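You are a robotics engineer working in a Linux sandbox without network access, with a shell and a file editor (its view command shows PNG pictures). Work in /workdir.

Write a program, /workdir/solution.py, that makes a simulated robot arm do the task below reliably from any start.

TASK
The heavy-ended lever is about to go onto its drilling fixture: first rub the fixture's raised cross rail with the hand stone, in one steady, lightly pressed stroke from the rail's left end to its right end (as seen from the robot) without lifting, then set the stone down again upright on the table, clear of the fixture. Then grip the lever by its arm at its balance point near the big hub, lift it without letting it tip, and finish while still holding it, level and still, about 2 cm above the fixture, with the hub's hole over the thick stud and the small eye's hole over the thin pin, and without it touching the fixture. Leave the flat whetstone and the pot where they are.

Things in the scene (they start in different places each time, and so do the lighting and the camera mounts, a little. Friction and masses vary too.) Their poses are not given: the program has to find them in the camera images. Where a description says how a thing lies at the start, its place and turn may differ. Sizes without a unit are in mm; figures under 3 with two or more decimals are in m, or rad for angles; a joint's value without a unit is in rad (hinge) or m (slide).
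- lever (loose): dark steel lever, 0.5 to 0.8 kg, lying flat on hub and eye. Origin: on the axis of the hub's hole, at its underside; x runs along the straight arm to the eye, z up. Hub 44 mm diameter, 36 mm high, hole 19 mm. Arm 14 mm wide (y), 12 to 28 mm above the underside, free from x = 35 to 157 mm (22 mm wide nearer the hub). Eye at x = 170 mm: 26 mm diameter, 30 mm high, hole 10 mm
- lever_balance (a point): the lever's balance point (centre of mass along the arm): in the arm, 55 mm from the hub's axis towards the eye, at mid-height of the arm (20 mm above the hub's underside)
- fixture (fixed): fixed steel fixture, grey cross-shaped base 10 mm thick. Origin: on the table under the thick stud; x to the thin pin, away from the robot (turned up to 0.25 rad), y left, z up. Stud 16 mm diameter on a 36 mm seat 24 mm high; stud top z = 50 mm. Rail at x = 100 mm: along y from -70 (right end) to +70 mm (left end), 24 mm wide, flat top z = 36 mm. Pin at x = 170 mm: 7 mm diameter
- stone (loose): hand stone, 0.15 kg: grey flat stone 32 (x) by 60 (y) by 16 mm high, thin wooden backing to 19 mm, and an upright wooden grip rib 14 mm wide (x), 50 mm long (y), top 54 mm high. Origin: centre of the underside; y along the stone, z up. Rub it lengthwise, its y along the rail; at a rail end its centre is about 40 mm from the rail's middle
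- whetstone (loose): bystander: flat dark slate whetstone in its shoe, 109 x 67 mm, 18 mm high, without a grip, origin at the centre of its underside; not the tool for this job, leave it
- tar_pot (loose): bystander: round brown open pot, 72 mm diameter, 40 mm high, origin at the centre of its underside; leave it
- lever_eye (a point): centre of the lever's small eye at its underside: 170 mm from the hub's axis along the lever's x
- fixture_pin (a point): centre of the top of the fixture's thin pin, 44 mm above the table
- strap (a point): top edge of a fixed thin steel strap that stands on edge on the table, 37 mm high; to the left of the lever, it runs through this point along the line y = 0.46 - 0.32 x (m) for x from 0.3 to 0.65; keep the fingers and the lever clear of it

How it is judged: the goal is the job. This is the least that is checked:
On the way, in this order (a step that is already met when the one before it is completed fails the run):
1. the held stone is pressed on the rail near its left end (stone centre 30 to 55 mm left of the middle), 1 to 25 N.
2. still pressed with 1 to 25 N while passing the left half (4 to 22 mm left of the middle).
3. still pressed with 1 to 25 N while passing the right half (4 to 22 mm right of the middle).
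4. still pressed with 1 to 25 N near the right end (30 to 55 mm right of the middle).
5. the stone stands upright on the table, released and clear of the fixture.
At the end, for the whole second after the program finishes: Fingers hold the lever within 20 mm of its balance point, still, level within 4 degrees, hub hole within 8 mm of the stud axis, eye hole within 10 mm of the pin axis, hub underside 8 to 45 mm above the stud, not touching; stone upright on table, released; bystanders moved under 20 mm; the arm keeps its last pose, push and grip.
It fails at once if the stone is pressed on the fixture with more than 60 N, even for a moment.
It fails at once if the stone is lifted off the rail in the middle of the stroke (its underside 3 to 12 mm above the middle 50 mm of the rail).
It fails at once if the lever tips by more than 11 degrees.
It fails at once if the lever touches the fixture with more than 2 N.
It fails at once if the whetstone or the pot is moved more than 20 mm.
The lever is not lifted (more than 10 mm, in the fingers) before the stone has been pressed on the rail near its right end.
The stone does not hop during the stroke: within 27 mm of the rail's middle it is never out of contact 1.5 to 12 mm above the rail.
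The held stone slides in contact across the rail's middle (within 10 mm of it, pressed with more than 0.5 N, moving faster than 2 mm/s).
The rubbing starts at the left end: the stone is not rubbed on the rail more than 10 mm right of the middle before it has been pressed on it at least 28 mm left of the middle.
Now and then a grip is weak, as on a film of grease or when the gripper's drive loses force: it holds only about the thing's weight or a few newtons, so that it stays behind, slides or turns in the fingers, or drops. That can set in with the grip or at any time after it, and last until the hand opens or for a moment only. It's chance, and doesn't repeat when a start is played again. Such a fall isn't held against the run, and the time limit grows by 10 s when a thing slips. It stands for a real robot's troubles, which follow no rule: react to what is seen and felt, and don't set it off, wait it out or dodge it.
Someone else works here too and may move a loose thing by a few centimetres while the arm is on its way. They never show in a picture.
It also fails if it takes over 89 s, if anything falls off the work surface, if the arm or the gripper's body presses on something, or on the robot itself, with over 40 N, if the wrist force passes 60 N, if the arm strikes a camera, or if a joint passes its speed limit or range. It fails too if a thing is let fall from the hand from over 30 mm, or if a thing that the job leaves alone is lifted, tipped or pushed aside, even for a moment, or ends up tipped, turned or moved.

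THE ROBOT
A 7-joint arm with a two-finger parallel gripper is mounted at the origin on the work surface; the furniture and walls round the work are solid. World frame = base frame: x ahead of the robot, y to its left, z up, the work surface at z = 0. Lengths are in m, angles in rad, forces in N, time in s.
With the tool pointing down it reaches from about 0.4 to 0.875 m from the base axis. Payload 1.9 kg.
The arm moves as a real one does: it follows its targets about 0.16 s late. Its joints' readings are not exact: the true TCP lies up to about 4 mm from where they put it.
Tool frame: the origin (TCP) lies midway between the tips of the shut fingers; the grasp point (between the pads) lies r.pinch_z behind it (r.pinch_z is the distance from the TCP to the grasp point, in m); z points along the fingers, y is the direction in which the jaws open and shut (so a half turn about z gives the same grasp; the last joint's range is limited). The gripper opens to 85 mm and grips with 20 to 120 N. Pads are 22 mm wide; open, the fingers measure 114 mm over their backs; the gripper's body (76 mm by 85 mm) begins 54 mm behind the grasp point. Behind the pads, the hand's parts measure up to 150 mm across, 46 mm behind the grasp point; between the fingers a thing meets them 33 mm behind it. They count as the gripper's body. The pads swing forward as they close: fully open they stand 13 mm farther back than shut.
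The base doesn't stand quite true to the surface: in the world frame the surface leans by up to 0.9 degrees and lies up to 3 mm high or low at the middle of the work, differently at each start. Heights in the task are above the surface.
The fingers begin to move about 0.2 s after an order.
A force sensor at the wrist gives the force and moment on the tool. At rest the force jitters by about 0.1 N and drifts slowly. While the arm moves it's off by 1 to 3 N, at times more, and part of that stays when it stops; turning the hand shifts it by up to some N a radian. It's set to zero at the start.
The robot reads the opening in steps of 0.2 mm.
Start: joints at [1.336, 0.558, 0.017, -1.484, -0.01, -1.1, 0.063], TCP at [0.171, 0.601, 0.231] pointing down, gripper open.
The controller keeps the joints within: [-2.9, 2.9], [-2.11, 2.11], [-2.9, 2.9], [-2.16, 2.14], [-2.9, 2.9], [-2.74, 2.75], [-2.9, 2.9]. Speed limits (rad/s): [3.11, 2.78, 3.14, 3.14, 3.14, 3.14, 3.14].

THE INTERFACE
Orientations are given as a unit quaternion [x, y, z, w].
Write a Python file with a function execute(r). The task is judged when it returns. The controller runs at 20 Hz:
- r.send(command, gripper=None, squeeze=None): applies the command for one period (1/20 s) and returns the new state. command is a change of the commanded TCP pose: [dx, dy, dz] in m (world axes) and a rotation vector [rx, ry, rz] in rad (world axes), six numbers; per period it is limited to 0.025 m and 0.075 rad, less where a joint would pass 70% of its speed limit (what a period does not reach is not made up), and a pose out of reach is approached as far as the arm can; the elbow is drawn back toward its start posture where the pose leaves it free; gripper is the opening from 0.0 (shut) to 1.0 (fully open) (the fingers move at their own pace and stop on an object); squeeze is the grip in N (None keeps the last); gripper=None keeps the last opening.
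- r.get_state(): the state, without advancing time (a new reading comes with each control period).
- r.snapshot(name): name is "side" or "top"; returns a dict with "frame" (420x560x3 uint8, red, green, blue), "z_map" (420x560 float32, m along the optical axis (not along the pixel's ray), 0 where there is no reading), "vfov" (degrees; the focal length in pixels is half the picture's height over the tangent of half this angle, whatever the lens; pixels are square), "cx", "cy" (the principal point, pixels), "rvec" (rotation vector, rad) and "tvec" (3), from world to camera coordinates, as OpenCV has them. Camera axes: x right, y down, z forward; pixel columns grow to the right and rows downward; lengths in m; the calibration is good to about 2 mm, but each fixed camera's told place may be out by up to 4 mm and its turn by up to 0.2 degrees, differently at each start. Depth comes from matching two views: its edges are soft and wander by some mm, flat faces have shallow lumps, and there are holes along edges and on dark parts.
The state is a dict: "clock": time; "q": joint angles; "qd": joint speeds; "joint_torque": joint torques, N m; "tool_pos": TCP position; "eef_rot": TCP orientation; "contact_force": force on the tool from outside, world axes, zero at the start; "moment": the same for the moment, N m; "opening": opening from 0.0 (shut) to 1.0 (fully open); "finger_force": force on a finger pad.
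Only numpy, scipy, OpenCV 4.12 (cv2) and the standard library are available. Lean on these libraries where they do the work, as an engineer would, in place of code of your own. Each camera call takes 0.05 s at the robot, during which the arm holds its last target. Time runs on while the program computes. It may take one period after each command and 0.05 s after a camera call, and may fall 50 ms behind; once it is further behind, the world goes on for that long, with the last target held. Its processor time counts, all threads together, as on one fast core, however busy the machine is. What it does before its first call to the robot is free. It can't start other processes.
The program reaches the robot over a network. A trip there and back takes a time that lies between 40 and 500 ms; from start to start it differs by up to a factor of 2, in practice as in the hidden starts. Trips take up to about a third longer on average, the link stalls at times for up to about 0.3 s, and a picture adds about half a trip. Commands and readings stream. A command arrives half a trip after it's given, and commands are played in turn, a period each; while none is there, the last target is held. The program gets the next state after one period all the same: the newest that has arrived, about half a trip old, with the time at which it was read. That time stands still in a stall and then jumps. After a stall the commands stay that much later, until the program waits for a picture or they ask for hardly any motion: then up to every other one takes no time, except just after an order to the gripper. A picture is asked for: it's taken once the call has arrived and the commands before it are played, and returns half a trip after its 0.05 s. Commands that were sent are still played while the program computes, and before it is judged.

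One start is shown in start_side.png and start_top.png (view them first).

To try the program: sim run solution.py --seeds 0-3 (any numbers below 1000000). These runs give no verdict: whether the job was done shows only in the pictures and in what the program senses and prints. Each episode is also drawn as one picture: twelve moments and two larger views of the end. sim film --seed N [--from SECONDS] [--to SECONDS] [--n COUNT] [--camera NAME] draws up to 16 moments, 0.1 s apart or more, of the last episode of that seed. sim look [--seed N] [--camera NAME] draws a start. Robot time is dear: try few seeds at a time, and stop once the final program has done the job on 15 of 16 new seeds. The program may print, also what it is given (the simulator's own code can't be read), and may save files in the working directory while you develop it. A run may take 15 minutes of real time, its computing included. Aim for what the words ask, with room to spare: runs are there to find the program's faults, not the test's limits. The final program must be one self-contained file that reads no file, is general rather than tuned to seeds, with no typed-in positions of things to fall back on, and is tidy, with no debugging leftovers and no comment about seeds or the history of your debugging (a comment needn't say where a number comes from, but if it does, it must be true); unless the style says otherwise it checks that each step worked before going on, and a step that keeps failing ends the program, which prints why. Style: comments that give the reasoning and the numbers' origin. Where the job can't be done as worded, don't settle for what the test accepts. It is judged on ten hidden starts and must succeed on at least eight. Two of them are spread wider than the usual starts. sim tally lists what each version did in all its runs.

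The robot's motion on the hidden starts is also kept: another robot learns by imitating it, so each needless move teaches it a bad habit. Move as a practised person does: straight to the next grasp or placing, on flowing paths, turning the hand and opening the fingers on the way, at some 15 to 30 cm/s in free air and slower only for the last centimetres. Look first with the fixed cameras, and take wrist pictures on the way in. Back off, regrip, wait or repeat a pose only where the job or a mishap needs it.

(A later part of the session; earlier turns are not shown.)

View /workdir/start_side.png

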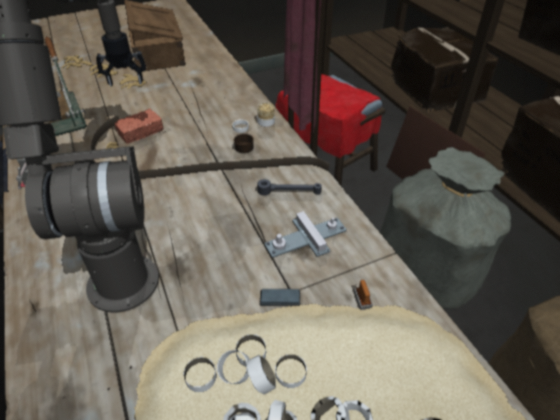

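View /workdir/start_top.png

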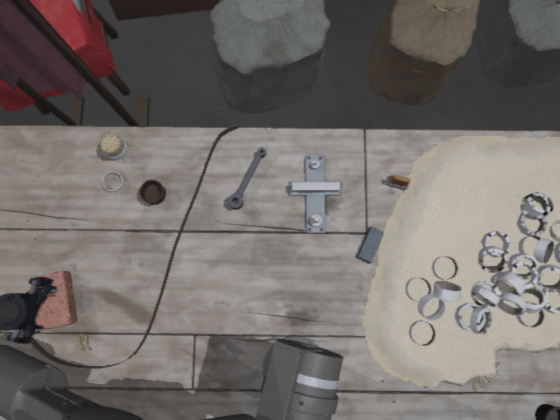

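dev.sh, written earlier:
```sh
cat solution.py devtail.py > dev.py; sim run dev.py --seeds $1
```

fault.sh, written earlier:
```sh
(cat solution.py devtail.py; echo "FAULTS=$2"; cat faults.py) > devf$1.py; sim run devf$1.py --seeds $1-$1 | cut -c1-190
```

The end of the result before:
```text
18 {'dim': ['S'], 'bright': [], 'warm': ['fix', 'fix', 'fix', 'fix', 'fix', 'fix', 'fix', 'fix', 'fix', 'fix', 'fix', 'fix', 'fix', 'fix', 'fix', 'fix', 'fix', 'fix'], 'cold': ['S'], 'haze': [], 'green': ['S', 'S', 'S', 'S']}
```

```bash
cd /workdir && cat -n solution.py | sed -n 1,470p
```

```bash
cd /workdir && cat -n solution.py | sed -n 470,1000p
```

```bash
cd /workdir && cat t14.py; cat dev.sh; cat fault.sh; ls; sim tally | tail -40
```

```text
     1	"""Rub the fixture's rail with the hand stone, park the stone, then hold the lever over the fixture.
     2	
     3	Everything is planned in the bench frame: the world frame, leaned so that the work surface is
     4	z = 0. Things are found roughly by depth and then exactly by matching a drawing of them to the
     5	colour picture. Once the arm is over the work it hides it from the top camera, so later looks use
     6	the side camera.
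     7	"""
     8	import cv2
     9	import numpy as np
    10	from scipy import ndimage
    11	from scipy.optimize import brentq, least_squares
    12	from scipy.spatial.transform import Rotation as Rot
    13	
    14	cv2.setNumThreads(1)
    15	
    16	MM = 0.001
    17	UP = np.array([0.0, 0.0, 1.0])
    18	FLAT = np.array([1.0, 1.0, 0.0])
    19	# The middle of the area that is searched, and its half width: about all that the arm reaches ahead.
    20	MIDDLE = np.array([0.6, 0.0, 0.0])
    21	WORK_RADIUS = 0.42
    22	
    23	
    24	class Mishap(Exception):
    25	    """A step did not work, but may on another attempt."""
    26	
    27	
    28	class Hopeless(Exception):
    29	    """The job cannot go on."""
    30	
    31	
    32	# ---------------------------------------------------------------- geometry
    33	
    34	def yawed(angle):
    35	    return Rot.from_rotvec(UP * angle)
    36	
    37	
    38	def wrap(angle, period=2 * np.pi):
    39	    return (angle + period / 2) % period - period / 2
    40	
    41	
    42	def unit(vector):
    43	    return vector / np.linalg.norm(vector)
    44	
    45	
    46	class Pose:
    47	    """A rigid placement: position p and rotation rot."""
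    48	
    49	    def __init__(self, p, rot=Rot.identity()):
    50	        self.p, self.rot = np.array(p, float), rot
    51	        self.matrix = rot.as_matrix()
    52	
    53	    def __mul__(self, other):
    54	        return Pose(self.at(other.p), self.rot * other.rot)
    55	
    56	    def at(self, local):
    57	        return np.asarray(local) @ self.matrix.T + self.p
    58	
    59	    def inv(self):
    60	        return Pose(-self.p @ self.matrix, self.rot.inv())
    61	
    62	    def shifted(self, by):
    63	        return Pose(self.p + by, self.rot)
    64	
    65	    def step_to(self, other):
    66	        """The shift and the rotation vector that lead to the other pose."""
    67	        return np.array([other.p - self.p, (other.rot * self.rot.inv()).as_rotvec()])
    68	
    69	    def axis(self, k):
    70	        return self.matrix[:, k]
    71	
    72	    @property
    73	    def yaw(self):
    74	        return np.arctan2(self.matrix[1, 0], self.matrix[0, 0])
    75	
    76	    @property
    77	    def tilt(self):
    78	        return np.arccos(np.clip(self.matrix[2, 2], -1, 1))
    79	
    80	
    81	HALF_TURN = Pose([0, 0, 0], yawed(np.pi))
    82	
    83	
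    84	def upright(outline, z0, z1):
    85	    return np.array([[[*q, z] for q in outline] for z in (z0, z1)], float)
    86	
    87	
    88	def box(x0, x1, half_y, z0, z1):
    89	    return upright([[x0, -half_y], [x1, -half_y], [x1, half_y], [x0, half_y]], z0, z1)
    90	
    91	
    92	def ring(width, height):
    93	    """A twelve-sided outline with the ellipse's area."""
    94	    a = np.arange(12) * np.pi / 6
    95	    return 0.512 * np.c_[width * np.cos(a), height * np.sin(a)]
    96	
    97	
    98	def cylinder(x, y, diameter, z0, z1):
    99	    return upright(ring(diameter, diameter) + [x, y], z0, z1)
   100	
   101	
   102	def oval_bar(x0, x1, width, z0, z1):
   103	    return np.roll(upright(ring(width, z1 - z0) + [0, (z0 + z1) / 2], x0, x1), 1, axis=-1)
   104	
   105	
   106	def light(image):
   107	    """The lens blurs light, not grey levels; comparing light keeps dark things their true size."""
   108	    return 73 * (image / 160) ** 2.2
   109	
   110	
   111	def hue(image):
   112	    """Colour without brightness: in it the wooden rib stands out even in the hand's shadow."""
   113	    return 300 * (image[..., :1] - image[..., 1:]) / (image.sum(-1, keepdims=True) + 20)
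   114	
   115	
   116	def mostly_hue(image):
   117	    return np.dstack([0.3 * light(image).mean(-1), hue(image)])
   118	
   119	
   120	class Model:
   121	    """A thing made of convex prisms, each given by its two ends (in mm) and the number of its paint.
   122	
   123	    The prisms come in layers, from the bottom up, and within a layer lie side by side along x. So
   124	    drawing from the far layer and the far side to the near ones hides the right faces. A prism
   125	    without height is a mark on a face. Drawing and picture are compared in `channels`."""
   126	
   127	    def __init__(self, name, channels, *layers):
   128	        self.name, self.channels = name, channels
   129	        self.prisms, self.faces, normals, paints, places = [], [], [], [], []
   130	        for level, layer in enumerate(layers):
   131	            for ends, paint in layer:
   132	                corners, n, first = ends.reshape(-1, 3) * MM, ends.shape[1], sum(map(len, self.prisms))
   133	                self.prisms.append(corners)
   134	                faces = [np.arange(n) + n]
   135	                if np.any(ends[0] != ends[1]):
   136	                    faces.append(np.arange(n)[::-1])
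   137	                    faces += [np.array([i, (i + 1) % n, (i + 1) % n + n, i + n]) for i in range(n)]
   138	                for face in faces:
   139	                    self.faces.append(face + first)
   140	                    normals.append(unit(np.cross(*np.diff(corners[face[:3]], axis=0))))
   141	                    paints.append(paint)
   142	                    places.append([level, round(corners[:, 0].mean(), 6)])
   143	        self.corners, self.normals = np.vstack(self.prisms), np.array(normals)
   144	        self.levels, self.sides = np.transpose(places)
   145	        self.anchors = self.corners[[face[0] for face in self.faces]]
   146	        self.centre = (self.corners.min(0) + self.corners.max(0)) / 2
   147	        # The lighting is unknown, so a face's colour is a fitted linear function of its normal, one
   148	        # function per paint. Hue does not depend on the normal, and grey (no paint) has none.
   149	        # Row 0 stands for the background, column 0 for the coverage.
   150	        terms = np.c_[np.ones(len(paints)), self.normals][:, :1 if channels is hue else 4]
   151	        columns = [terms * np.c_[[p == paint for p in paints]] for paint in set(paints) - {None}]
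   152	        self.shades = np.pad(np.hstack([terms[:, :1], *columns]), [(1, 0), (0, 0)]).astype(np.float32)
   153	
   154	
   155	# Sizes are the task's, and those it leaves out were measured in the cameras' pictures. The
   156	# lever's edges are rounded, so its sizes were fitted to pictures too, and differ by a mm or two.
   157	LEVER = Model("lever", light, [
   158	    (cylinder(0, 0, 42, 1, 35), 0), (cylinder(0, 0, 21, 35, 35), 1),
   159	    (oval_bar(20, 35, 22, 12, 28), 0), (oval_bar(35, 158, 16.5, 11, 29), 0),
   160	    (cylinder(170, 0, 24.5, 1.5, 28.5), 0), (cylinder(170, 0, 10, 28.5, 28.5), 1)])
   161	SLAB, BACKING, RIB = box(-16, 16, 30, 0, 16), box(-12, 12, 26, 16, 19), box(-7, 7, 25, 19, 54)
   162	STONE = Model("stone", mostly_hue, [(SLAB, 0)], [(BACKING, 1)], [(RIB, 2)])
   163	# Fingers on the stone hide too much of it to be left out of the picture, so they are drawn with it.
   164	HELD_STONE = Model("stone", hue, [(SLAB, None)], [(BACKING, 0)],
   165	                   [(RIB, 1), (box(-20, -7, 11, 28, 70), None), (box(7, 20, 11, 28, 70), None)])
   166	FIXTURE = Model(
   167	    "fixture", light, [(box(-34, 204, 27, 0, 10), 0)], [(box(80, 120, 76, 0, 10), 0)],
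   168	    [(cylinder(x, y, 10, 10, 10), 2) for x in (-25, 195) for y in (-18, 18)],
   169	    [(box(88, 112, 70, 10, 36), 1), (cylinder(0, 0, 36, 10, 24), 1), (cylinder(170, 0, 26, 10, 25), 1)],
   170	    [(cylinder(0, 0, 16, 24, 50), 1), (cylinder(170, 0, 7, 25, 44), 1)])
   171	RAIL_MIDDLE = np.array([100, 0, 36]) * MM
   172	STUD_TOP = 50 * MM
   173	STRAP_TOP = 37 * MM
   174	
   175	
   176	def beyond_strap(points):
   177	    """Distance to the left of the strap's line."""
   178	    return (points[:, 1] - (0.46 - 0.32 * points[:, 0])) / np.hypot(1, 0.32)
   179	
   180	
   181	# ---------------------------------------------------------------- vision
   182	
   183	CELL = 4 * MM  # of the maps; a pixel covers about 3 mm of the bench
   184	# Motions that a fit may use, as rows of (shift, turn).
   185	SLIDE = np.eye(6)[[0, 1]]
   186	SLIDE_AND_TURN = np.eye(6)[[0, 1, 5]]
   187	ANY_MOTION = np.eye(6)
   188	
   189	
   190	def blur(image, sigma):
   191	    return cv2.GaussianBlur(image, (0, 0), sigma)
   192	
   193	
   194	class View:
   195	    """One picture, and the pose of its camera."""
   196	
   197	    def __init__(self, shot, camera, depth_scale=1.0):
   198	        self.image = shot["frame"].astype(np.float32)
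   199	        self.depth = shot["z_map"] * np.float32(depth_scale)
   200	        self.focal = self.depth.shape[0] / 2 / np.tan(np.radians(shot["vfov"]) / 2)
   201	        self.principal = np.array([shot["cx"], shot["cy"]])
   202	        self.camera = camera
   203	        self.hidden = np.zeros(self.depth.shape, bool)
   204	
   205	    def project(self, points):
   206	        local = (points - self.camera.p) @ self.camera.matrix
   207	        return local[..., :2] / local[..., 2:] * self.focal + self.principal
   208	
   209	    def rays(self, window):
   210	        v, u = np.mgrid[window]
   211	        local = np.dstack([(u - self.principal[0]) / self.focal, (v - self.principal[1]) / self.focal,
   212	                           np.ones(u.shape)])
   213	        return (local.reshape(-1, 3) @ self.camera.matrix.T).reshape(local.shape)
   214	
   215	    def window(self, points, margin):
   216	        """The part of the picture that holds these points."""
   217	        uv = self.project(points)
   218	        size = np.array(self.depth.shape[::-1])
   219	        low = np.clip(np.floor(uv.min(0)).astype(int) - margin, 0, size - 8)
   220	        high = np.clip(np.ceil(uv.max(0)).astype(int) + margin, low + 8, size)
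   221	        return np.s_[low[1]:high[1], low[0]:high[0]]
   222	
   223	    def cloud(self, window):
   224	        """The window's points that have a depth, and their colours."""
   225	        points = self.camera.p + self.rays(window) * self.depth[window][..., None]
   226	        good = (self.depth[window] > 0) & ~self.hidden[window]
   227	        return points[good], self.image[window][good]
   228	
   229	    def hide(self, solids):
   230	        """Leave out the pixels that these convex solids cover."""
   231	        mask = np.uint8(self.hidden)
   232	        for corners in solids:
   233	            cv2.fillConvexPoly(mask, cv2.convexHull(np.int32(np.round(self.project(corners)))), 1)
   234	        self.hidden = mask > 0
   235	
   236	    def hidden_share(self, points):
   237	        u, v = self.project(points).T
   238	        return ndimage.map_coordinates(np.uint8(self.hidden), [v, u], order=0).mean()
   239	
   240	    def draw(self, model, pose, window):
   241	        """Per pixel of the window: the model's coverage and shades, and the point seen on it."""
   242	        fine = 3
   243	        top, left = window[0].start, window[1].start
   244	        uv = (self.project(pose.at(model.corners)) - [left, top] + 0.5) * fine - 0.5
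   245	        uv = np.int32(np.round(uv * 16))
   246	        eye = pose.inv().at(self.camera.p)
   247	        reach = np.einsum("ij,ij->i", model.anchors - eye, model.normals)
   248	        labels = np.zeros(np.array(self.hidden[window].shape) * fine, np.uint8)
   249	        for k in np.lexsort([-abs(model.sides - eye[0]), model.levels * np.sign(eye[2])]):
   250	            if reach[k] < 0:
   251	                cv2.fillConvexPoly(labels, uv[model.faces[k]], int(k) + 1, shift=4)
   252	        layers = sum(model.shades.take(labels[i::fine, j::fine], axis=0) for i, j in np.ndindex(fine, fine))
   253	        # The faces' depth is spread a little past the outline, as their colour is.
   254	        rays, face = self.rays(window), labels[1::fine, 1::fine].astype(int) - 1
   255	        slant = (rays * (model.normals @ pose.matrix.T)[face]).sum(-1)
   256	        middle = (pose.at(model.centre) - self.camera.p) @ self.camera.axis(2)
   257	        relief = np.float32(np.clip(reach[face] / np.minimum(slant, -1e-3) - middle, -0.12, 0.12))
   258	        drawn = np.float32(face >= 0)
   259	        depth = middle + blur(relief * drawn, 1) / (blur(drawn, 1) + 1e-6)
   260	        # A blur of 0.8 pixels matches the cameras' pictures best.
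   261	        return blur(layers / fine ** 2, 0.8), self.camera.p + rays * depth[..., None]
   262	
   263	    def compare(self, model, pose, freedoms):
   264	        """The drawing's weighted colour errors, their slopes along `freedoms`, and the share of
   265	        the picture's local contrast that the drawing explains. None if the thing is hidden."""
   266	        window = self.window(pose.at(model.corners), 6)
   267	        layers, points = self.draw(model, pose, window)
   268	        cover, shades = layers[..., :1], layers[..., 1:]
   269	        image, seen = model.channels(self.image[window]), ~self.hidden[window]
   270	        if (cover[seen] > 0.5).sum() < 25:
   271	            return None
   272	        # What lies behind the thing is continued inward from around it, which follows shadows too.
   273	        around = np.float32((cover[..., 0] < 0.03) & seen)
   274	        spread = np.dstack([image * around[..., None], around])
   275	        spread = blur(spread, 1.5) + 0.02 * blur(spread, 5)
   276	        behind = spread[..., :-1] / (spread[..., -1:] + 1e-9)
   277	        used = (cover[..., 0] > 0.01) & seen
   278	        target, basis = (image - behind * (1 - cover))[used], shades[used]
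   279	        weight = np.ones((len(target), 1), np.float32)
   280	        for _ in range(2):
   281	            colours = np.linalg.solve(basis.T @ (basis * weight) + 0.02 * np.eye(basis.shape[1]),
   282	                                      basis.T @ (target * weight))
   283	            error = target - basis @ colours
   284	            square = (error ** 2).mean(1, keepdims=True)
   285	            weight = 1 / (1 + square / (4 * np.median(square) + 4))
   286	        quality = 1 - square.mean() / (((image - behind)[used] ** 2).mean() + 1)
   287	        paint = (shades.reshape(-1, len(colours)) @ np.float32(colours)).reshape(image.shape)
   288	        du, dv = [(np.gradient(paint, axis=k) - behind * np.gradient(cover, axis=k))[used] for k in (1, 0)]
   289	        points = points[used]
   290	        motion = freedoms[:, None, :3] + np.cross(freedoms[:, None, 3:], points - pose.at(model.centre))
   291	        flow = (self.project(points + 1e-4 * motion) - self.project(points)) / 1e-4
   292	        slopes = -(flow[..., :1] * du + flow[..., 1:] * dv) * np.sqrt(weight)
   293	        return (error * np.sqrt(weight)).ravel(), slopes.reshape(len(freedoms), -1).T, quality
   294	
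   295	
   296	def fit(views, model, pose, freedoms=SLIDE_AND_TURN, rounds=12):
   297	    """Move the model until its drawing matches the pictures (Gauss-Newton). Returns the pose and
   298	    the quality of the match, from 0 to 1."""
   299	    for _ in range(rounds):
   300	        results = [result for view in views if (result := view.compare(model, pose, freedoms))]
   301	        if not results:
   302	            return pose, 0.0
   303	        errors, slopes, qualities = zip(*results)
   304	        # The robust weights make the plain step fall short, so it is stretched.
   305	        step = 1.3 * np.linalg.lstsq(np.vstack(slopes), np.concatenate(errors), rcond=None)[0] @ freedoms
   306	        step /= max(1, np.linalg.norm(step[:3]) / (5 * MM), np.linalg.norm(step[3:]) / 0.2)
   307	        centre, turn = pose.at(model.centre), Rot.from_rotvec(step[3:])
   308	        pose = Pose(centre + step[:3] + turn.apply(pose.p - centre), turn * pose.rot)
   309	        if np.linalg.norm(step[:3]) < 0.15 * MM and np.linalg.norm(step[3:]) < 0.003:
   310	            break
   311	    return pose, np.mean(qualities)
   312	
   313	
   314	class Grid:
   315	    """A square map of the bench."""
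   316	
   317	    def __init__(self, middle, radius):
   318	        half = int(radius / CELL)
   319	        self.low, self.size = np.asarray(middle[:2]) - half * CELL, 2 * half + 1
   320	
   321	    def cells(self, points):
   322	        return (points[..., :2] - self.low) / CELL
   323	
   324	    def cloud(self, view):
   325	        corners = [[*(self.low + self.size * CELL * np.array(k)), z] for k in np.ndindex(2, 2) for z in (0, 0.06)]
   326	        return view.cloud(view.window(np.array(corners), 0))
   327	
   328	    def total(self, points, values=None):
   329	        """Per cell, the number of points or the sum of their values."""
   330	        extent = [[-0.5, self.size - 0.5]] * 2
   331	        return np.float32(np.histogram2d(*self.cells(points).T, self.size, extent, weights=values)[0])
   332	
   333	    def footprint(self, model, pose, lowest=0.0):
   334	        """How much of each cell lies under the parts that are higher than `lowest`."""
   335	        fine = np.zeros((4 * self.size,) * 2, np.uint8)
   336	        for corners in model.prisms:
   337	            if corners[:, 2].max() > lowest:
   338	                cells = (self.cells(pose.at(corners)) + 0.5) * 4 - 0.5
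   339	                cv2.fillConvexPoly(fine, cv2.convexHull(np.int32(np.round(cells[:, ::-1] * 16))), 255, shift=4)
   340	        return cv2.resize(fine, (self.size,) * 2, interpolation=cv2.INTER_AREA) / np.float32(255)
   341	
   342	
   343	class Finder:
   344	    """Rough search: the model's outline is matched against a map of raised points of its colour."""
   345	
   346	    def __init__(self, model, yaws, lowest, coloured):
   347	        self.lowest, self.coloured = lowest, coloured
   348	        self.reach = np.linalg.norm((model.corners - model.centre) * FLAT, axis=1).max() + 4 * CELL
   349	        grid = Grid([0, 0], self.reach)
   350	        self.templates = []
   351	        for yaw in yaws:
   352	            pose = Pose(-yawed(yaw).apply(model.centre * FLAT), yawed(yaw))
   353	            inside = grid.footprint(model, pose, lowest)
   354	            ring = cv2.dilate(inside, np.ones((7, 7))) - cv2.dilate(inside, np.ones((3, 3)))
   355	            self.templates.append((pose.shifted([*-grid.low, 0]), inside / inside.sum() - ring / ring.sum()))
   356	
   357	    def candidates(self, view, grid):
   358	        points, colours = grid.cloud(view)
   359	        raised = (points[:, 2] > 0.6 * self.lowest) & (points[:, 2] < 0.1)
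   360	        # The strap is dark and raised like the lever, and nothing that is wanted lies beyond it.
   361	        return points[raised & self.coloured(colours) & (beyond_strap(points) < -15 * MM)]
   362	
   363	    def search(self, view, middle, radius, yaw=None):
   364	        """The best upright pose with its centre within `radius` of `middle`, and its score.
   365	        With `yaw`, only turns within 1 rad of it count."""
   366	        grid = Grid(middle, radius + self.reach)
   367	        evidence = np.minimum(blur(grid.total(self.candidates(view, grid)), 0.6), 1)
   368	        found = []
   369	        for pose, template in self.templates:
   370	            if yaw is not None and abs(wrap(pose.yaw - yaw)) > 1:
   371	                continue
   372	            _, score, _, (col, row) = cv2.minMaxLoc(cv2.matchTemplate(evidence, template, cv2.TM_CCORR))
   373	            found.append((pose.shifted([*(grid.low + np.array([row, col]) * CELL), 0]), score))
   374	        return max(found, key=lambda f: f[1])
   375	
   376	
   377	def orange(colours):
   378	    red, green, blue = colours.T
   379	    return (red > 1.22 * green) & (red > 1.6 * blue)
   380	
   381	
   382	def dark(colours):
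   383	    grey = colours.mean(1)
   384	    return (grey < 0.85 * np.percentile(grey, 70)) & (colours[:, 0] < 1.2 * colours[:, 2] + 5)
   385	
   386	
   387	def steel(colours):
   388	    return (colours[:, 0] < 1.15 * colours[:, 2]) & (colours.mean(1) > 70)
   389	
   390	
   391	FINDERS = {
   392	    FIXTURE: Finder(FIXTURE, np.linspace(-0.48, 0.48, 9), 20 * MM, steel),
   393	    LEVER: Finder(LEVER, np.arange(48) * np.pi / 24, 20 * MM, dark),
   394	    STONE: Finder(STONE, np.arange(12) * np.pi / 12, 30 * MM, orange),
   395	}
   396	# The least quality of a fit that is believed. True fits of the loose things reach 0.93 or more;
   397	# the lever taken end to end reaches 0.83.
   398	GOOD_FIT = {FIXTURE: 0.5, LEVER: 0.86, STONE: 0.8}
   399	# The same for a thing in the fingers, or one that has fallen among others.
   400	FAIR_FIT = {LEVER: 0.75, STONE: 0.75, HELD_STONE: 0.45}
   401	
   402	
   403	def bench_plane(view):
   404	    """The bench's normal, and its height at MIDDLE, as this camera's depth has them."""
   405	    points = view.cloud(tuple(slice(0, n, 4) for n in view.depth.shape))[0] - MIDDLE
   406	    x, y, z = points.T
   407	    # This patch is mostly bare wood: it stops short of the sand heap and the bench's far edge.
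   408	    points = points[(x > -0.55) & (x < 0.2) & (y > -0.25) & (y < 0.7) & (abs(z) < 0.03)]
   409	    terms = np.c_[points[:, :2], np.ones(len(points))]
   410	    a, b, height = least_squares(lambda c: terms @ c - points[:, 2], [0, 0, np.median(points[:, 2])],
   411	                                 jac=lambda c: terms, loss="cauchy", f_scale=4 * MM).x
   412	    return unit(np.array([-a, -b, 1])), height
   413	
   414	
   415	def leaning(normal):
   416	    """The frame of a bench that has this normal and passes through MIDDLE."""
   417	    lean = Rot.align_vectors([normal], [UP])[0]
   418	    return Pose(MIDDLE - lean.apply(MIDDLE), lean)
   419	
   420	
   421	class Eyes:
   422	    """The two cameras, brought to agree with each other on the bench and on the fixture."""
   423	
   424	    def __init__(self, r):
   425	        self.r = r
   426	        shots = {name: r.snapshot(name) for name in ("top", "side")}
   427	        self.mounts, normals, fixtures = {}, [], []
   428	        for name, shot in shots.items():
   429	            told = Pose(shot["tvec"], Rot.from_rotvec(shot["rvec"])).inv()
   430	            normal, height = bench_plane(View(shot, told))
   431	            normals.append(normal)
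   432	            camera = leaning(normal).inv() * told
   433	            # Depth can be out by 10 mm, the bench only by 3 mm: so the depth is scaled to the bench.
   434	            self.mounts[name] = camera, camera.p[2] / (camera.p[2] - height)
   435	            view = View(shot, *self.mounts[name])
   436	            area = (fixtures[0].at(FIXTURE.centre), 0.03) if fixtures else (MIDDLE, WORK_RADIUS)
   437	            pose, quality = fit([view], FIXTURE, FINDERS[FIXTURE].search(view, *area)[0], rounds=16)
   438	            if quality < GOOD_FIT[FIXTURE]:
   439	                raise Mishap(f"the {name} camera does not find the fixture")
   440	            fixtures.append(pose)
   441	        self.bench = leaning(unit(np.mean(normals, 0)))
   442	        self.fixture = Pose(np.mean([f.p for f in fixtures], 0), yawed(np.mean([f.yaw for f in fixtures])))
   443	        if max(np.linalg.norm(f.p - self.fixture.p) for f in fixtures) > 12 * MM:
   444	            raise Mishap("the cameras disagree about the fixture")
   445	        for name, seen in zip(shots, fixtures):
   446	            camera, scale = self.mounts[name]
   447	            self.mounts[name] = camera.shifted(self.fixture.at(FIXTURE.centre) - seen.at(FIXTURE.centre)), scale
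   448	        self.first = [View(shot, *self.mounts[name]) for name, shot in shots.items()]
   449	
   450	    def look(self, name):
   451	        return View(self.r.snapshot(name), *self.mounts[name])
   452	
   453	
   454	def locate(views, model, middle=MIDDLE, radius=WORK_RADIUS, yaw=None):
   455	    """The pose of a thing that stands upright on the bench, or None."""
   456	    for view in views:
   457	        rough, score = FINDERS[model].search(view, middle, radius, yaw)
   458	        if score > 0.25:
   459	            pose, quality = fit(views, model, rough)
   460	            # A thing at another height would be put in one place by depth and in another by colour.
   461	            if quality > GOOD_FIT[model] and np.linalg.norm(pose.at(model.centre) - rough.at(model.centre)) < 18 * MM:
   462	                return pose
   463	    return None
   464	
   465	
   466	def locate_fallen(views, model):
   467	    """The pose of a thing that may have come to lie anyhow, from the top and side views, or None."""
   468	    finder = FINDERS[model]
   469	    rough, _ = finder.search(views[0], MIDDLE, WORK_RADIUS)
   470	    # The crest is the line along the top of the lever's arm or the stone's rib.
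```

```text
   470	    # The crest is the line along the top of the lever's arm or the stone's rib.
   471	    along, crest = (0, 28 * MM) if model is LEVER else (1, 54 * MM)
   472	    points = rough.inv().at(finder.candidates(views[0], Grid(rough.at(model.centre), finder.reach)))
   473	    points = points[(abs(points[:, 1 - along]) < 12 * MM) & (abs(points - model.centre)[:, along] < finder.reach)]
   474	    if len(points) < 20:
   475	        return None
   476	    slope, height = np.polyfit(points[:, along], points[:, 2], 1)
   477	    pitch = Rot.from_rotvec(np.cross(np.eye(3)[along], UP) * np.arctan(slope))
   478	    if model is LEVER:
   479	        # Its roll hardly shows in a picture. On its side it is 16 mm wide, which the fingers feel.
   480	        rolls, freedoms = [0], np.vstack([ANY_MOTION[[0, 1, 2, 5]], [0, 0, 0, *rough.axis(1)]])
   481	    else:
   482	        rolls, freedoms = [0, -0.8, 0.8, -1.7, 1.7], ANY_MOTION
   483	    guesses = [rough]
   484	    for roll in rolls:
   485	        turn = pitch * Rot.from_rotvec(np.eye(3)[along] * roll)
   486	        guesses.append(rough * Pose(UP * (height - 5 * MM) - turn.apply(UP * (crest - 8 * MM)), turn))
   487	    pose, quality = max((fit(views, model, guess, freedoms, 20) for guess in guesses), key=lambda f: f[1])
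   488	    if quality < FAIR_FIT[model]:
   489	        return None
   490	    # A thing that is nearly flat on the bench is flat on it.
   491	    flat = abs(pose.at(model.corners)[:, 2] - model.corners[:, 2]).max() < 8 * MM
   492	    return fit(views, model, Pose(pose.p * FLAT, yawed(pose.yaw)))[0] if flat else pose
   493	
   494	
   495	def obstacle_height(fixture, points, margin):
   496	    """The height of the highest part of the fixture or the strap within about `margin` of the points."""
   497	    local = fixture.inv().at(points)[:, :2]
   498	    heights = [STRAP_TOP * np.any(abs(beyond_strap(points)) < margin)]
   499	    for corners in FIXTURE.prisms:
   500	        near = (local > corners.min(0)[:2] - margin) & (local < corners.max(0)[:2] + margin)
   501	        heights.append(corners[:, 2].max() * near.all(1).any())
   502	    return max(heights)
   503	
   504	
   505	def parking_place(views, fixture, origin):
   506	    """A bare place for the stone, near the rail's right end and turned as on the rail."""
   507	    rail_end = fixture.at(RAIL_MIDDLE - [0, 0.044, 0])
   508	    grid = Grid(rail_end, 0.28)
   509	    taken = np.zeros((grid.size,) * 2, bool)
   510	    for view in views:
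   511	        points = grid.cloud(view)[0]
   512	        points = points[abs(points[:, 2]) < 0.06]
   513	        count = blur(grid.total(points), 1.5)
   514	        # Half the whetstone's height is well above the depth's lumps.
   515	        taken |= blur(grid.total(points, points[:, 2]), 1.5) > 9 * MM * count + 1e-4
   516	        if view is views[0]:
   517	            taken |= count < 0.6  # beyond the bench's edge
   518	    taken &= cv2.dilate(grid.footprint(STONE, origin), np.ones((7, 7))) == 0
   519	    taken |= cv2.dilate(grid.footprint(FIXTURE, fixture), np.ones((7, 7))) > 0
   520	    room = ndimage.distance_transform_edt(~taken) * CELL
   521	    x, y = np.mgrid[-0.04:0.24:CELL, -0.26:-0.06:CELL]
   522	    places = fixture.at(np.c_[x.ravel(), y.ravel(), np.zeros(x.size)])
   523	    rim = fixture.rot.apply([[a * 0.016, b * 0.03, 0] for a in (-1, 1) for b in (-1, 0, 1)])
   524	    gaps = ndimage.map_coordinates(room, grid.cells(places[:, None] + rim).T, order=1).min(0)
   525	    # Every mm short of 40 mm of room counts as much as 8 mm of way.
   526	    best = np.argmin(np.linalg.norm(places - rail_end, axis=1) + 8 * np.maximum(40 * MM - gaps, 0))
   527	    return Pose(places[best], fixture.rot) if gaps[best] > 15 * MM else origin
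   528	
   529	
   530	# ---------------------------------------------------------------- motion
   531	
   532	PERIOD = 0.05
   533	FULL_OPENING = 85 * MM
   534	POINTING_DOWN = Rot.from_rotvec([np.pi, 0, 0])
   535	TRAVEL_SPEED, LIFT_SPEED, TURN_SPEED = 0.27, 0.16, 1.2
   536	NEAREST_REACH = 0.44
   537	# The last joint stops at 2.9 rad; asked for more, the controller swings the elbow down instead.
   538	MOST_TWIST = 2.2
   539	
   540	# The arm's joint axes and links, and the share of the way back to the start posture that the
   541	# controller goes each period. All were fitted to the arm's own readings.
   542	JOINT_AXES = np.array([[0, 0, 1], [0, 1, 0], [0, 0, 1], [0, -1, 0], [0, 0, 1], [0, -1, 0], [0, 0, 1]], float)
   543	LINKS = np.array([[0, 90, 301], [0, 0, 510], [0, -70, 0], [0, 0, 396], [0, -54, 0], [0, 0, 322], [0, 0, 0]]) * MM
   544	POSTURE_PULL = 0.026 * np.array([0, 1, 1, 1, 1, 1, 0])
   545	SHOULDER_AND_ELBOW = [1, 3]
   546	
   547	
   548	class Leg:
   549	    """Progress from 0 to 1 along a distance: a steady speed between two smooth ramps."""
   550	
   551	    def __init__(self, distance, speed):
   552	        plain = abs(distance) / speed
   553	        self.ramp = min(0.5, 0.15 + 0.35 * np.sqrt(plain))
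   554	        self.cruise = max(plain, self.ramp)
   555	        self.duration = self.cruise + self.ramp
   556	
   557	    def __call__(self, t):
   558	        def ramped(u):
   559	            early = np.clip(u, 0, self.ramp)
   560	            return early / 2 - self.ramp / (2 * np.pi) * np.sin(np.pi * early / self.ramp) + max(u - self.ramp, 0)
   561	        return (ramped(t) - ramped(t - self.cruise)) / self.cruise
   562	
   563	
   564	def bearing(pose):
   565	    return np.arctan2(pose.p[1], pose.p[0])
   566	
   567	
   568	def twist(tool):
   569	    """The hand's turn away from the arm's direction: within 0.3 rad, that of the last joint."""
   570	    return wrap(tool.yaw - bearing(tool))
   571	
   572	
   573	def path(start, goal, over=None):
   574	    """Poses, a period apart. With `over`, the path rises to that height, crosses, and comes down,
   575	    the three parts overlapping so that it never stops."""
   576	    top_start = start.p[2] if over is None else max(over, start.p[2])
   577	    top_goal = goal.p[2] if over is None else max(over, goal.p[2])
   578	    rise, fall = top_start - start.p[2], goal.p[2] - top_goal
   579	    across = goal.p - start.p - UP * (rise + fall)
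   580	    turn = start.step_to(goal)[1]
   581	    if abs(twist(goal)) > MOST_TWIST + 0.3:
   582	        raise Hopeless("the hand cannot turn that far")
   583	    if abs(twist(start) + turn[2] - twist(goal)) > np.pi:  # the short way leads through the joint's stop
   584	        turn -= 2 * np.pi * unit(turn)
   585	    up, down = Leg(rise, LIFT_SPEED), Leg(fall, LIFT_SPEED)
   586	    main = Leg(max(np.linalg.norm(across) / TRAVEL_SPEED, np.linalg.norm(turn) / TURN_SPEED), 1)
   587	    main_start = 0.55 * up.duration * (rise > 2 * MM)
   588	    down_start = max(main_start + main.duration - 0.45 * down.duration, 0)
   589	    end = max(main_start + main.duration, (down_start + down.duration) * (fall < -0.1 * MM))
   590	    # A line that passes too near the base is bowed outward.
   591	    halfway = (start.p + across / 2) * FLAT
   592	    least = min(NEAREST_REACH, *(np.linalg.norm(pose.p * FLAT) for pose in (start, goal)))
   593	    bow = unit(halfway) * max(least - np.linalg.norm(halfway), 0)
   594	    for t in np.arange(1, np.ceil(end / PERIOD) + 1) * PERIOD:
   595	        u = main(t - main_start)
   596	        p = start.p + u * across + 4 * u * (1 - u) * bow + UP * (rise * up(t) + fall * down(t - down_start))
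   597	        yield Pose(p, Rot.from_rotvec(u * turn) * start.rot)
   598	
   599	
   600	class Arm:
   601	    """Commands and readings in the bench frame.
   602	
   603	    `offset` is what must be added to the joints' idea of the tool's place to get the cameras'."""
   604	
   605	    def __init__(self, r, bench):
   606	        self.r, self.bench = r, bench
   607	        self.offset, self.offset_spread = np.zeros(3), np.diag(FLAT) * (5 * MM) ** 2
   608	        self.clock = -1.0
   609	        self.read(r.get_state())
   610	        self.sent, self.start_posture = self.reading, self.joints
   611	
   612	    def read(self, state):
   613	        self.fresh = state["clock"] > self.clock  # not so while the link stalls
   614	        self.clock = state["clock"]
   615	        self.reading = self.bench.inv() * Pose(state["tool_pos"], Rot.from_quat(state["eef_rot"]))
   616	        self.joints = np.array(state["q"])
   617	        self.push = state["contact_force"][2]
   618	        self.gap = state["opening"] * FULL_OPENING
   619	        self.finger_force = state["finger_force"]
   620	
   621	    @property
   622	    def tool(self):
   623	        return self.reading.shifted(self.offset)
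   624	
   625	    @property
   626	    def target(self):
   627	        return self.sent.shifted(self.offset)
   628	
   629	    def step(self, target=None, gap=None, squeeze=None):
   630	        to = self.sent if target is None else target.shifted(-self.offset)
   631	        change = self.bench.rot.apply(self.sent.step_to(to))
   632	        self.sent = to
   633	        self.read(self.r.send(change.ravel(), gripper=None if gap is None else gap / FULL_OPENING, squeeze=squeeze))
   634	
   635	    def wait(self, seconds, **hand):
   636	        for _ in range(round(seconds / PERIOD)):
   637	            self.step(**hand)
   638	
   639	    def joint_steps(self, joints):
   640	        """What a period does to the joints: a matrix for the tool's step, and the posture's drift."""
   641	        frame, point, axes, pivots = self.bench.matrix.T, np.zeros(3), [], []
   642	        for turn, axis, link in zip(Rot.from_rotvec(JOINT_AXES * joints[:, None]).as_matrix(), JOINT_AXES, LINKS):
   643	            frame = frame @ turn
   644	            axes.append(frame @ axis)
   645	            pivots.append(point)
   646	            point = point + frame @ link
   647	        jacobian = np.hstack([np.cross(axes, point - pivots), axes]).T
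   648	        inverse, pull = np.linalg.pinv(jacobian), POSTURE_PULL * (self.start_posture - joints)
   649	        return inverse, pull - inverse @ jacobian @ pull
   650	
   651	    def joints_after(self, poses):
   652	        joints, last = self.joints, self.target
   653	        for pose in poses:
   654	            inverse, drift = self.joint_steps(joints)
   655	            joints, last = joints + inverse @ last.step_to(pose).ravel() + drift, pose
   656	        return joints
   657	
   658	    def learn_offset(self, direction, error, noise):
   659	        """Kalman update from one measurement of the offset's error along a direction. The offset
   660	        changes a little with the arm's posture, so earlier measurements lose some weight."""
   661	        spread = self.offset_spread + np.diag(FLAT) * (1.5 * MM) ** 2
   662	        gain = spread @ direction / (direction @ spread @ direction + noise ** 2)
   663	        self.offset = self.offset + gain * (error @ direction)
   664	        self.offset_spread = spread - np.outer(gain, direction @ spread)
   665	
   666	    def solids(self, eye, with_fingers):
   667	        """Generous boxes round the hand's parts. Without the fingers, only those that can be in
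   668	        front of a held thing as seen from `eye`."""
   669	        def block(half_x, y0, y1, near, far):
   670	            return self.tool.at([[x * MM, y * MM, -z * MM] for x in (-half_x, half_x)
   671	                                 for y in (y0, y1) for z in (near, far)])
   672	
   673	        parts = [block(48, -50, 50, 70, 330)]
   674	        inner = self.gap / 2 / MM
   675	        for side in (-1, 1):
   676	            if with_fingers:
   677	                parts.append(block(17, side * inner, side * (inner + 18), -3, 50))
   678	            if with_fingers or side * unit((eye - self.tool.p) * FLAT) @ self.tool.axis(1) > 0.2:
   679	                parts.append(block(23, side * inner, side * 70, 42, 95))
   680	        return parts
   681	
   682	
   683	# ---------------------------------------------------------------- the stroke
   684	
   685	# The force lies well inside 1 to 25 N. The ends lie in the outer part of 30 to 55 mm, because the
   686	# arm trails by a few mm while it presses.
   687	RUB_FORCE, RUB_SPEED, RUB_END = 9.0, 30 * MM, 46 * MM
   688	# m/s per N. With the arm's 16 N per mm the force settles in about 0.8 s, twice the delay.
   689	FORCE_GAIN = 0.08 * MM
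   690	# A touch is known about 0.4 s late: at this speed the overshoot is 1 mm, about the wanted force.
   691	SINK_SPEED = 2.5 * MM
   692	SEARCH_SPEED = 4 * MM  # where a touch is possible but not expected: it would press with about 30 N
   693	TOUCH_FORCE = 2.5  # above the sensor's noise in slow motion
   694	# The stone glides in from here, and should touch about 13 mm further on.
   695	LANDING_START, LANDING_HEIGHT, LANDING_SPEED = -59 * MM, 4.5 * MM, 5 * MM
   696	LANDING_TIME = 2.4  # the sinking, and the delay
   697	# The least speeds (rad/s) of shoulder and elbow. While landing they must be brisk enough to take
   698	# up the joints' friction before the touch.
   699	LANDING_RATES, RUB_RATES = np.array([0.006, 0.012]), np.array([0.003, 0.006])
   700	MOST_ROLL_RATE = 0.06
   701	
   702	
   703	class Stroke:
   704	    """The stone's way along the rail: s from the middle to the right, z above the rail, and roll.
   705	
   706	    The arm is stiff and its joints have much dry friction. If the shoulder or the elbow sticks or
   707	    reverses in contact, the force jumps by tens of N. So both must turn steadily, reaching out or
   708	    drawing in, from before the touch to the end. Where the rail's own slant does not bring that
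   709	    about, a slow roll of the hand about the rail, a degree or two in all, makes up the rest."""
   710	
   711	    def __init__(self, arm, middle, right):
   712	        self.arm, self.middle, self.right = arm, middle, right
   713	        self.s, self.z, self.roll, self.sign = LANDING_START, LANDING_HEIGHT, 0.0, 1
   714	
   715	    def plan(self, joints):
   716	        """Choose the way, out or in, that needs less roll, and start so as to be level halfway."""
   717	        per_roll = self.arm.joint_steps(joints)[0][:, 3:] @ -self.right
   718	
   719	        def rehearse(start, sign):
   720	            """The roll gathered while landing and while rubbing, in six long steps each."""
   721	            q, rolls = joints + start * per_roll, np.zeros(2)
   722	            for k, (speed, sink, least, time) in enumerate([(LANDING_SPEED, SINK_SPEED, LANDING_RATES, LANDING_TIME),
   723	                                                            (RUB_SPEED, 0, RUB_RATES, 2 * RUB_END / RUB_SPEED)]):
   724	                periods = time / PERIOD / 6
   725	                for _ in range(6):
   726	                    roll, step = self.roll_step(q, sign, speed, sink, least)
   727	                    q = q + periods * step
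   728	                    rolls[k] += periods * roll
   729	            return rolls
< truncated lines 261-272 >
...ight * speed - UP * sink) * PERIOD + drift
   742	        per_roll = inverse[:, 3:] @ -self.right
   743	        short = least * PERIOD - sign * plain[SHOULDER_AND_ELBOW]
   744	        # Near the base the roll hardly turns the shoulder, so what is asked of it is bounded.
   745	        needed = max(short / np.maximum(per_roll[SHOULDER_AND_ELBOW], 0.1))
   746	        roll = sign * np.clip(needed, 0, MOST_ROLL_RATE * PERIOD)
   747	        return roll, plain + roll * per_roll
   748	
   749	    def advance(self, speed, sink, least):
   750	        self.s += speed * PERIOD
   751	        self.roll += self.roll_step(self.arm.joints, self.sign, speed, sink, least)[0]
   752	
   753	    def pose(self, higher=0.0):
   754	        # When rolled, the stone rides on one edge of the 24 mm rail.
   755	        height = self.z + higher + 12 * MM * abs(self.roll)
   756	        return Pose(self.middle.p + self.right * self.s + UP * height,
   757	                    Rot.from_rotvec(-self.right * self.roll) * self.middle.rot)
   758	
   759	
   760	# ---------------------------------------------------------------- the job
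   761	
   762	# The tool's pose on each thing, jaws across the 14 mm rib or arm. The tips stay 9 mm above the
   763	# stone's backing, and 8 mm above the bench at the lever's balance point.
   764	GRASPS = {STONE: Pose([0, 0, 28 * MM], yawed(np.pi / 2) * POINTING_DOWN),
   765	          LEVER: Pose([55 * MM, 0, 8 * MM], POINTING_DOWN)}
   766	GRIPPED_WIDTH = 14 * MM
   767	# 16 mm of room on each side of the rib or arm, or 8 mm in a tight place.
   768	OPEN_GAP, NARROW_GAP = 46 * MM, 30 * MM
   769	FINGER_THICKNESS = (114 - 85) / 2 * MM
   770	# Closing drives the pads forward and so presses the thing on the bench, with about 0.4 of the
   771	# squeeze. So the fingers close gently and squeeze fully only with the lift.
   772	CLOSING_SQUEEZE = 25
   773	SQUEEZE = {STONE: 50, LEVER: 100}
   774	# From these heights the open fingers clear everything and do not hide the thing from the side camera.
   775	HOVER_HEIGHT = {STONE: 105 * MM, LEVER: 78 * MM}
   776	# The stone's underside clears the stud by 12 mm. The lever travels at its last height, 2 cm above it.
   777	CARRY_HEIGHT = {STONE: STUD_TOP + 12 * MM, LEVER: STUD_TOP + 20 * MM}
   778	# A thing can hang this much lower before it leaves the pads.
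   779	MOST_SLIP = 24 * MM
   780	# A fresh attempt is not begun when too little of the 89 s is left for it.
   781	ATTEMPTS, LAST_RETRY = 5, 74
   782	
   783	
   784	def facing(pose, yaw):
   785	    """The stone is the same after a half turn: its pose that is nearer to this yaw."""
   786	    return pose if abs(wrap(pose.yaw - yaw)) <= np.pi / 2 else pose * HALF_TURN
   787	
   788	
   789	def on_bench(pose):
   790	    return abs(pose.p[2]) < MM and pose.tilt < 0.01
   791	
   792	
   793	class Job:
   794	    def __init__(self, r):
   795	        self.eyes = Eyes(r)
   796	        self.fixture = self.eyes.fixture
   797	        self.arm = Arm(r, self.eyes.bench)
   798	        self.poses = {model: locate(self.eyes.first, model) for model in (STONE, LEVER)}
   799	        for model, pose in self.poses.items():
   800	            if pose is None:
   801	                raise Mishap(f"the {model.name} is not to be seen")
   802	        self.homes = dict(self.poses)  # where each thing last stood on the bench
   803	        self.views = self.eyes.first  # the latest top and side pictures
   804	        self.at_work = STONE
   805	        self.held = self.grip_reading = self.grip_pose = None
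   806	        self.rubbed = self.parked = False
   807	
   808	    def run(self):
   809	        """Do what is left of the job."""
   810	        if not self.parked:
   811	            self.take(STONE)
   812	            if not self.rubbed:
   813	                self.rub()
   814	            self.put_down(self.resting_place(), over=RAIL_MIDDLE[2] + 12 * MM)
   815	        self.take(LEVER)
   816	        self.present()
   817	
   818	    # -- looking and moving
   819	
   820	    def look(self, name="side"):
   821	        """A picture without the hand. Asking for it also lets the queued commands finish."""
   822	        view = self.eyes.look(name)
   823	        self.arm.read(self.eyes.r.get_state())
   824	        view.hide(self.arm.solids(view.camera.p, with_fingers=self.held is not STONE))
   825	        self.check_grip()
   826	        return view
   827	
   828	    def in_hand(self):
   829	        """The held thing's pose in the tool frame. The jaws centre and align it; along them and
   830	        in depth it lies as it was seen to lie when they closed."""
   831	        grasp = GRASPS[self.held]
   832	        seen = self.grip_reading.shifted(self.arm.offset).inv().at(self.grip_pose.at(grasp.p))
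   833	        return grasp.inv().shifted(seen * [1, 0, 1])
   834	
   835	    def sight(self, view, freedoms=SLIDE):
   836	        """Where the held thing is seen, how far that is from where it should be, and by how much
   837	        it may have sunk in the fingers: to one camera, lower looks the same as nearer."""
   838	        expected = self.arm.tool * self.in_hand()
   839	        model = HELD_STONE if self.held is STONE else LEVER
   840	        seen, quality = fit([view], model, expected, freedoms)
   841	        error = (seen.at(GRASPS[self.held].p) - expected.at(GRASPS[self.held].p)) * FLAT
   842	        ray = expected.p - view.camera.p
   843	        sunk = error @ ray * ray[2] / np.sum((ray * FLAT) ** 2)
   844	        print("sight", self.held.name, np.round(expected.rot.inv().apply(error) / MM, 1), "sunk", round(sunk / MM, 1), "tilt", round(np.degrees(seen.tilt), 1), "q", round(quality, 2), "off", np.round(self.arm.offset / MM, 1), "fix", np.round(self.fixture.inv().at(seen.p) / MM, 1))  # DEV
   845	        if quality < FAIR_FIT[model]:
   846	            raise Mishap(f"the {self.held.name} is not seen to sit in the fingers as it was gripped")
   847	        return seen, error, sunk
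   848	
   849	    def check_grip(self):
   850	        if self.held and self.arm.gap < GRIPPED_WIDTH / 2:
   851	            name, self.held = self.held.name, None
   852	            raise Mishap(f"the {name} has left the fingers")
   853	
   854	    def step(self, target, **hand):
   855	        self.arm.step(target, **hand)
   856	        self.check_grip()
   857	
   858	    def move(self, goal, over=None, **hand):
   859	        for pose in path(self.arm.target, goal, over):
   860	            self.step(pose, **hand)
   861	
   862	    def settle(self):
   863	        """Wait, for 3 s at most, until the arm has been at its target for 0.3 s. Its joints stick
   864	        and slip for a while after a move, by up to 5 mm at the tool."""
   865	        calm = 0
   866	        for _ in range(round(3 / PERIOD)):
   867	            self.step(None)
   868	            near = np.linalg.norm((self.arm.tool.p - self.arm.target.p) * FLAT) < 1.5 * MM
   869	            calm = calm + self.arm.fresh if near else 0
   870	            if calm >= round(0.3 / PERIOD):
   871	                break
   872	
   873	    def way_to(self, place, over=None):
   874	        """The tool's goal and height on the way that bring the held thing to `place`, its
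   875	        underside passing at `over`: by default above the fixture, and 35 mm above where it lay."""
   876	        goal = place * self.in_hand().inv()
   877	        if over is None:
   878	            over = max(CARRY_HEIGHT[self.held], self.grip_pose.p[2] + 35 * MM)
   879	        return goal, over + goal.p[2] - place.p[2]
   880	
   881	    def grip_is_weak(self):
   882	        return self.arm.finger_force < 0.7 * SQUEEZE[self.held]
   883	
   884	    def carry(self, place):
   885	        """Lift the thing just gripped and bring it over the fixture, but not with a weak grip."""
   886	        # The full squeeze is felt within 0.5 s of the order.
   887	        squeezed = self.arm.clock + 0.7
   888	        for pose in path(self.arm.target, *self.way_to(place)):
   889	            self.step(pose, squeeze=SQUEEZE[self.held])
   890	            if self.arm.clock > squeezed and self.grip_is_weak():
   891	                raise Mishap(f"the grip on the {self.held.name} is weak")
   892	
   893	    # -- picking up and putting down
   894	
   895	    def grasp_on(self, model):
   896	        """The tool's pose and opening for the thing. The stone is taken the way round that needs
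   897	        the least turning, from here to the rail and on to the lever."""
   898	        def turning(pose):
   899	            if abs(twist(pose * GRASPS[STONE])) > MOST_TWIST:
   900	                return np.inf
   901	            yaw = (pose * GRASPS[STONE]).yaw
   902	            on_rail = yaw + wrap(self.fixture.yaw + np.pi / 2 - yaw, np.pi)
   903	            return np.abs(np.diff([self.arm.target.yaw, yaw, on_rail, self.poses[LEVER].yaw])).sum()
   904	
   905	        if model is STONE:
   906	            self.poses[STONE] = min(self.poses[STONE], self.poses[STONE] * HALF_TURN, key=turning)
   907	        grasp = self.poses[model] * GRASPS[model]
   908	        # Beside the strap or the fixture the fingers open less; failing that, they grip higher up.
   909	        for gap in (OPEN_GAP, NARROW_GAP):
   910	            across = np.linspace(GRIPPED_WIDTH / 2, gap / 2 + FINGER_THICKNESS, 5)
   911	            tips = grasp.at([[x * MM, y, 0] for x in (-11, 0, 11) for y in (*across, *-across)])
   912	            obstacle = obstacle_height(self.fixture, tips, 5 * MM)
   913	            higher = max(obstacle + 4 * MM - tips[:, 2].min(), 0) if obstacle else 0
   914	            if higher == 0:
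   915	                break
   916	        if higher > 13 * MM:
   917	            raise Hopeless(f"there is no room for the fingers beside the {model.name}")
   918	        return grasp.shifted(UP * higher), gap
   919	
   920	    def take(self, model):
   921	        self.at_work = model
   922	        hover = HOVER_HEIGHT[model] + self.poses[model].at(GRASPS[model].p * FLAT)[2]
   923	        # Someone may move the thing meanwhile, so it is looked at again from just above it, and
   924	        # once more if it has been moved to where the hand hides it.
   925	        for _ in range(2):
   926	            grasp, gap = self.grasp_on(model)
   927	            before = self.poses[model]
   928	            self.move(grasp.shifted(UP * (hover - grasp.p[2])), hover, gap=gap)
   929	            view = self.look()
   930	            if model is LEVER:
   931	                self.check_parked(view)
   932	            if on_bench(before) and not self.find_again(view, model, 0.08):
   933	                raise Mishap(f"the {model.name} is not where it was")
   934	            moved = np.linalg.norm((self.poses[model].p - before.p)) > 12 * MM
   935	            if not (moved and view.hidden_share(self.poses[model].at(model.corners)) > 0.2):
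   936	                break
   937	        grasp, gap = self.grasp_on(model)
   938	        self.move(grasp, hover, gap=gap)
   939	        self.close_on(model)
   940	
   941	    def find_again(self, view, model, radius):
   942	        """Whether the thing stands upright within `radius` of where it was; notes its pose."""
   943	        last = self.poses[model]
   944	        # Half hidden, the lever could be taken for itself end to end; a nudge does not turn it so far.
   945	        pose = locate([view], model, last.at(model.centre), radius, last.yaw if model is LEVER else None)
   946	        if pose is None:
   947	            return False
   948	        if model is STONE:
   949	            pose = facing(pose, last.yaw)
   950	        print("refind", model.name, np.round((pose.at(model.centre) - last.at(model.centre)) / MM, 1), round(wrap(pose.yaw - last.yaw), 3))  # DEV
   951	        # Unless it has moved, the pose that both cameras gave is the better one.
   952	        if np.linalg.norm(pose.at(model.corners) - last.at(model.corners), axis=1).max() > 6 * MM:
   953	            self.poses[model] = pose
   954	        self.homes[model] = self.poses[model]
   955	        return True
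   956	
   957	    def close_on(self, model):
   958	        arm, start = self.arm, self.arm.target
   959	        # The fingers meet the thing about 0.45 s after the order. By then the hand has begun to
   960	        # rise, so that the stiff arm does not lean on it.
   961	        for k in range(40):
   962	            arm.step(start.shifted(UP * 0.2 * MM * min(k, 9)), gap=0.0, squeeze=CLOSING_SQUEEZE)
   963	            gripped = arm.finger_force > CLOSING_SQUEEZE / 3 and arm.gap < GRIPPED_WIDTH + 0.6 * MM
   964	            if gripped or arm.gap < GRIPPED_WIDTH / 2:
   965	                break
   966	        if not gripped or arm.gap < GRIPPED_WIDTH / 2:
   967	            raise Mishap(f"the fingers do not hold the {model.name}: {arm.gap / MM:.0f} mm, {arm.finger_force:.0f} N")
   968	        self.held, self.grip_reading, self.grip_pose = model, arm.reading, self.poses[model]
   969	        if model is LEVER and on_bench(self.grip_pose):
   970	            # It is now centred in the jaws and cannot have sunk. So where it is seen to lie across
   971	            # them tells how the joints' readings are out.
   972	            _, error, _ = self.sight(self.look())
   973	            arm.learn_offset(arm.tool.axis(1), error, 2 * MM)
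   974	
   975	    def resting_place(self):
   976	        if self.held is LEVER:
   977	            return self.homes[LEVER]
   978	        place = parking_place(self.views, self.fixture, self.homes[STONE])
   979	        return facing(place, (self.arm.target * self.in_hand()).yaw)
   980	
   981	    def put_down(self, place, over=None, slipped=0.0):
   982	        """Lower the held thing until it is felt to stand, and let go. It may hang `slipped` lower."""
   983	        arm, model = self.arm, self.held
   984	        self.move(*self.way_to(place.shifted(UP * (1.5 * MM + slipped)), over), squeeze=SQUEEZE[model])
   985	        start, zero, depth = arm.target, arm.push, 0.0
   986	        while arm.push - zero < TOUCH_FORCE:
   987	            if depth > slipped + 15 * MM:
   988	                raise Mishap(f"the {model.name} does not meet the bench")
   989	            depth += (SEARCH_SPEED if depth < slipped else SINK_SPEED) * PERIOD * arm.fresh
   990	            self.step(start.shifted(-UP * depth))
   991	        print("down", round(depth / MM, 1), np.round(self.fixture.inv().at(place.p) / MM))  # DEV
   992	        self.poses[model] = self.homes[model] = place
   993	        self.parked = self.rubbed
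   994	        self.let_go(OPEN_GAP if model is STONE else NARROW_GAP)
   995	
   996	    def let_go(self, gap):
   997	        """Open the fingers while taking back the push that came with the delay."""
   998	        self.held = None
   999	        self.arm.step(self.arm.target.shifted(UP * 3 * MM), gap=gap)
  1000	        self.arm.wait(0.25)
```

```text
import pickle,sys,numpy as np,glob,solution as S
from solution import *
fs=sorted(glob.glob('data/a*.pkl'))+sorted(glob.glob('data/r216[478]*.pkl'))[-6:]
def run(sh,f):
    class R0:
        def snapshot(s,n): x=dict(sh[n]); x['frame']=np.clip(f(x['frame'].astype(float)),0,255).astype(np.uint8); return x
    try: E=Eyes(R0())
    except Mishap as e: return None
    return [E.fixture,locate(E.first,LEVER),locate(E.first,STONE)]
P={'dim':lambda x:x*.55,'bright':lambda x:x*1.35,'warm':lambda x:x*[1.1,1,.88],'cold':lambda x:x*[.9,1,1.12],'haze':lambda x:x*.7+55,'green':lambda x:x*[.93,1.06,.95]}
bad={k:[] for k in P}
for f in fs:
    d=pickle.load(open(f,'rb'));sh={'top':d['top'][0],'side':d['side'][0]} if 'top' in d else {p[0]:p[2] for p in d['pics'][:2]}
    ref=run(sh,lambda x:x)
    for k,g in P.items():
        r=run(sh,g)
        if r is None: bad[k].append('fix');continue
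        for n,a,b in zip('FLS',r,ref):
            if a is None or np.linalg.norm(a.p-b.p)>.003: bad[k].append(n)
print(len(fs),bad)
cat solution.py devtail.py > dev.py; sim run dev.py --seeds $1
(cat solution.py devtail.py; echo "FAULTS=$2"; cat faults.py) > devf$1.py; sim run devf$1.py --seeds $1-$1 | cut -c1-190
an.py
arm.py
data
dev.py
dev.sh
devf12.py
devf13.py
devf14.py
devf15.py
devf9.py
devtail.py
exp.py
exp_tail.py
fault.sh
faults.py
grab.py
ik.py
kin.py
m.py
m_side.png
m_top.png
o2.txt
pics
pl.py
plot.py
replay.py
rp2.py
rp3.py
showlog.py
sl2.py
sl3.py
solution.py
start_side.png
start_top.png
t1.py
t10.py
t11.py
t12.py
t13.py
t14.py
t2.py
t3.py
t4.py
t5.py
t6.py
t7.py
t8.py
t9.py
v.png
v2.png
v_side.png
v_top.png
vision.py
viz.py
versions 1-3: 13 runs
version 4, exp.py: 1 runs, on seeds 0; peak wrist force 51 N, highest fall 0 mm, largest shift of a thing to be left alone 0 mm
version 5, dev.py: 3 runs, on seeds 1-3; peak wrist force 41 N, highest fall 0 mm, largest shift of a thing to be left alone 0 mm
version 6, dev.py: 4 runs, on seeds 1-4; peak wrist force 30 N, highest fall 0 mm, largest shift of a thing to be left alone 0 mm
version 7, dev.py: 4 runs, on seeds 2,5-7; peak wrist force 36 N, highest fall 0 mm, largest shift of a thing to be left alone 0 mm
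version 8, dev.py: 8 runs, on seeds 8-15; peak wrist force 26 N, highest fall 0 mm, largest shift of a thing to be left alone 0 mm
version 9, devf15.py: 1 runs, on seeds 15; peak wrist force 23 N, highest fall 1 mm, largest shift of a thing to be left alone 0 mm
version 10, devf12.py: 1 runs, on seeds 12; peak wrist force 64 N, highest fall 41 mm, largest shift of a thing to be left alone 0 mm
version 11, devf15.py: 1 runs, on seeds 15; peak wrist force 26 N, highest fall 33 mm, largest shift of a thing to be left alone 0 mm
version 12, devf14.py: 1 runs, on seeds 14; peak wrist force 64 N, highest fall 0 mm, largest shift of a thing to be left alone 0 mm
version 13, devf13.py: 1 runs, on seeds 13; peak wrist force 32 N, highest fall 22 mm, largest shift of a thing to be left alone 0 mm
version 14, devf9.py: 1 runs, on seeds 9; peak wrist force 30 N, highest fall 0 mm, largest shift of a thing to be left alone 0 mm
version 15, devf14.py: 1 runs, on seeds 14; peak wrist force 41 N, highest fall 24 mm, largest shift of a thing to be left alone 0 mm
The program as it stands hasn't run.
```

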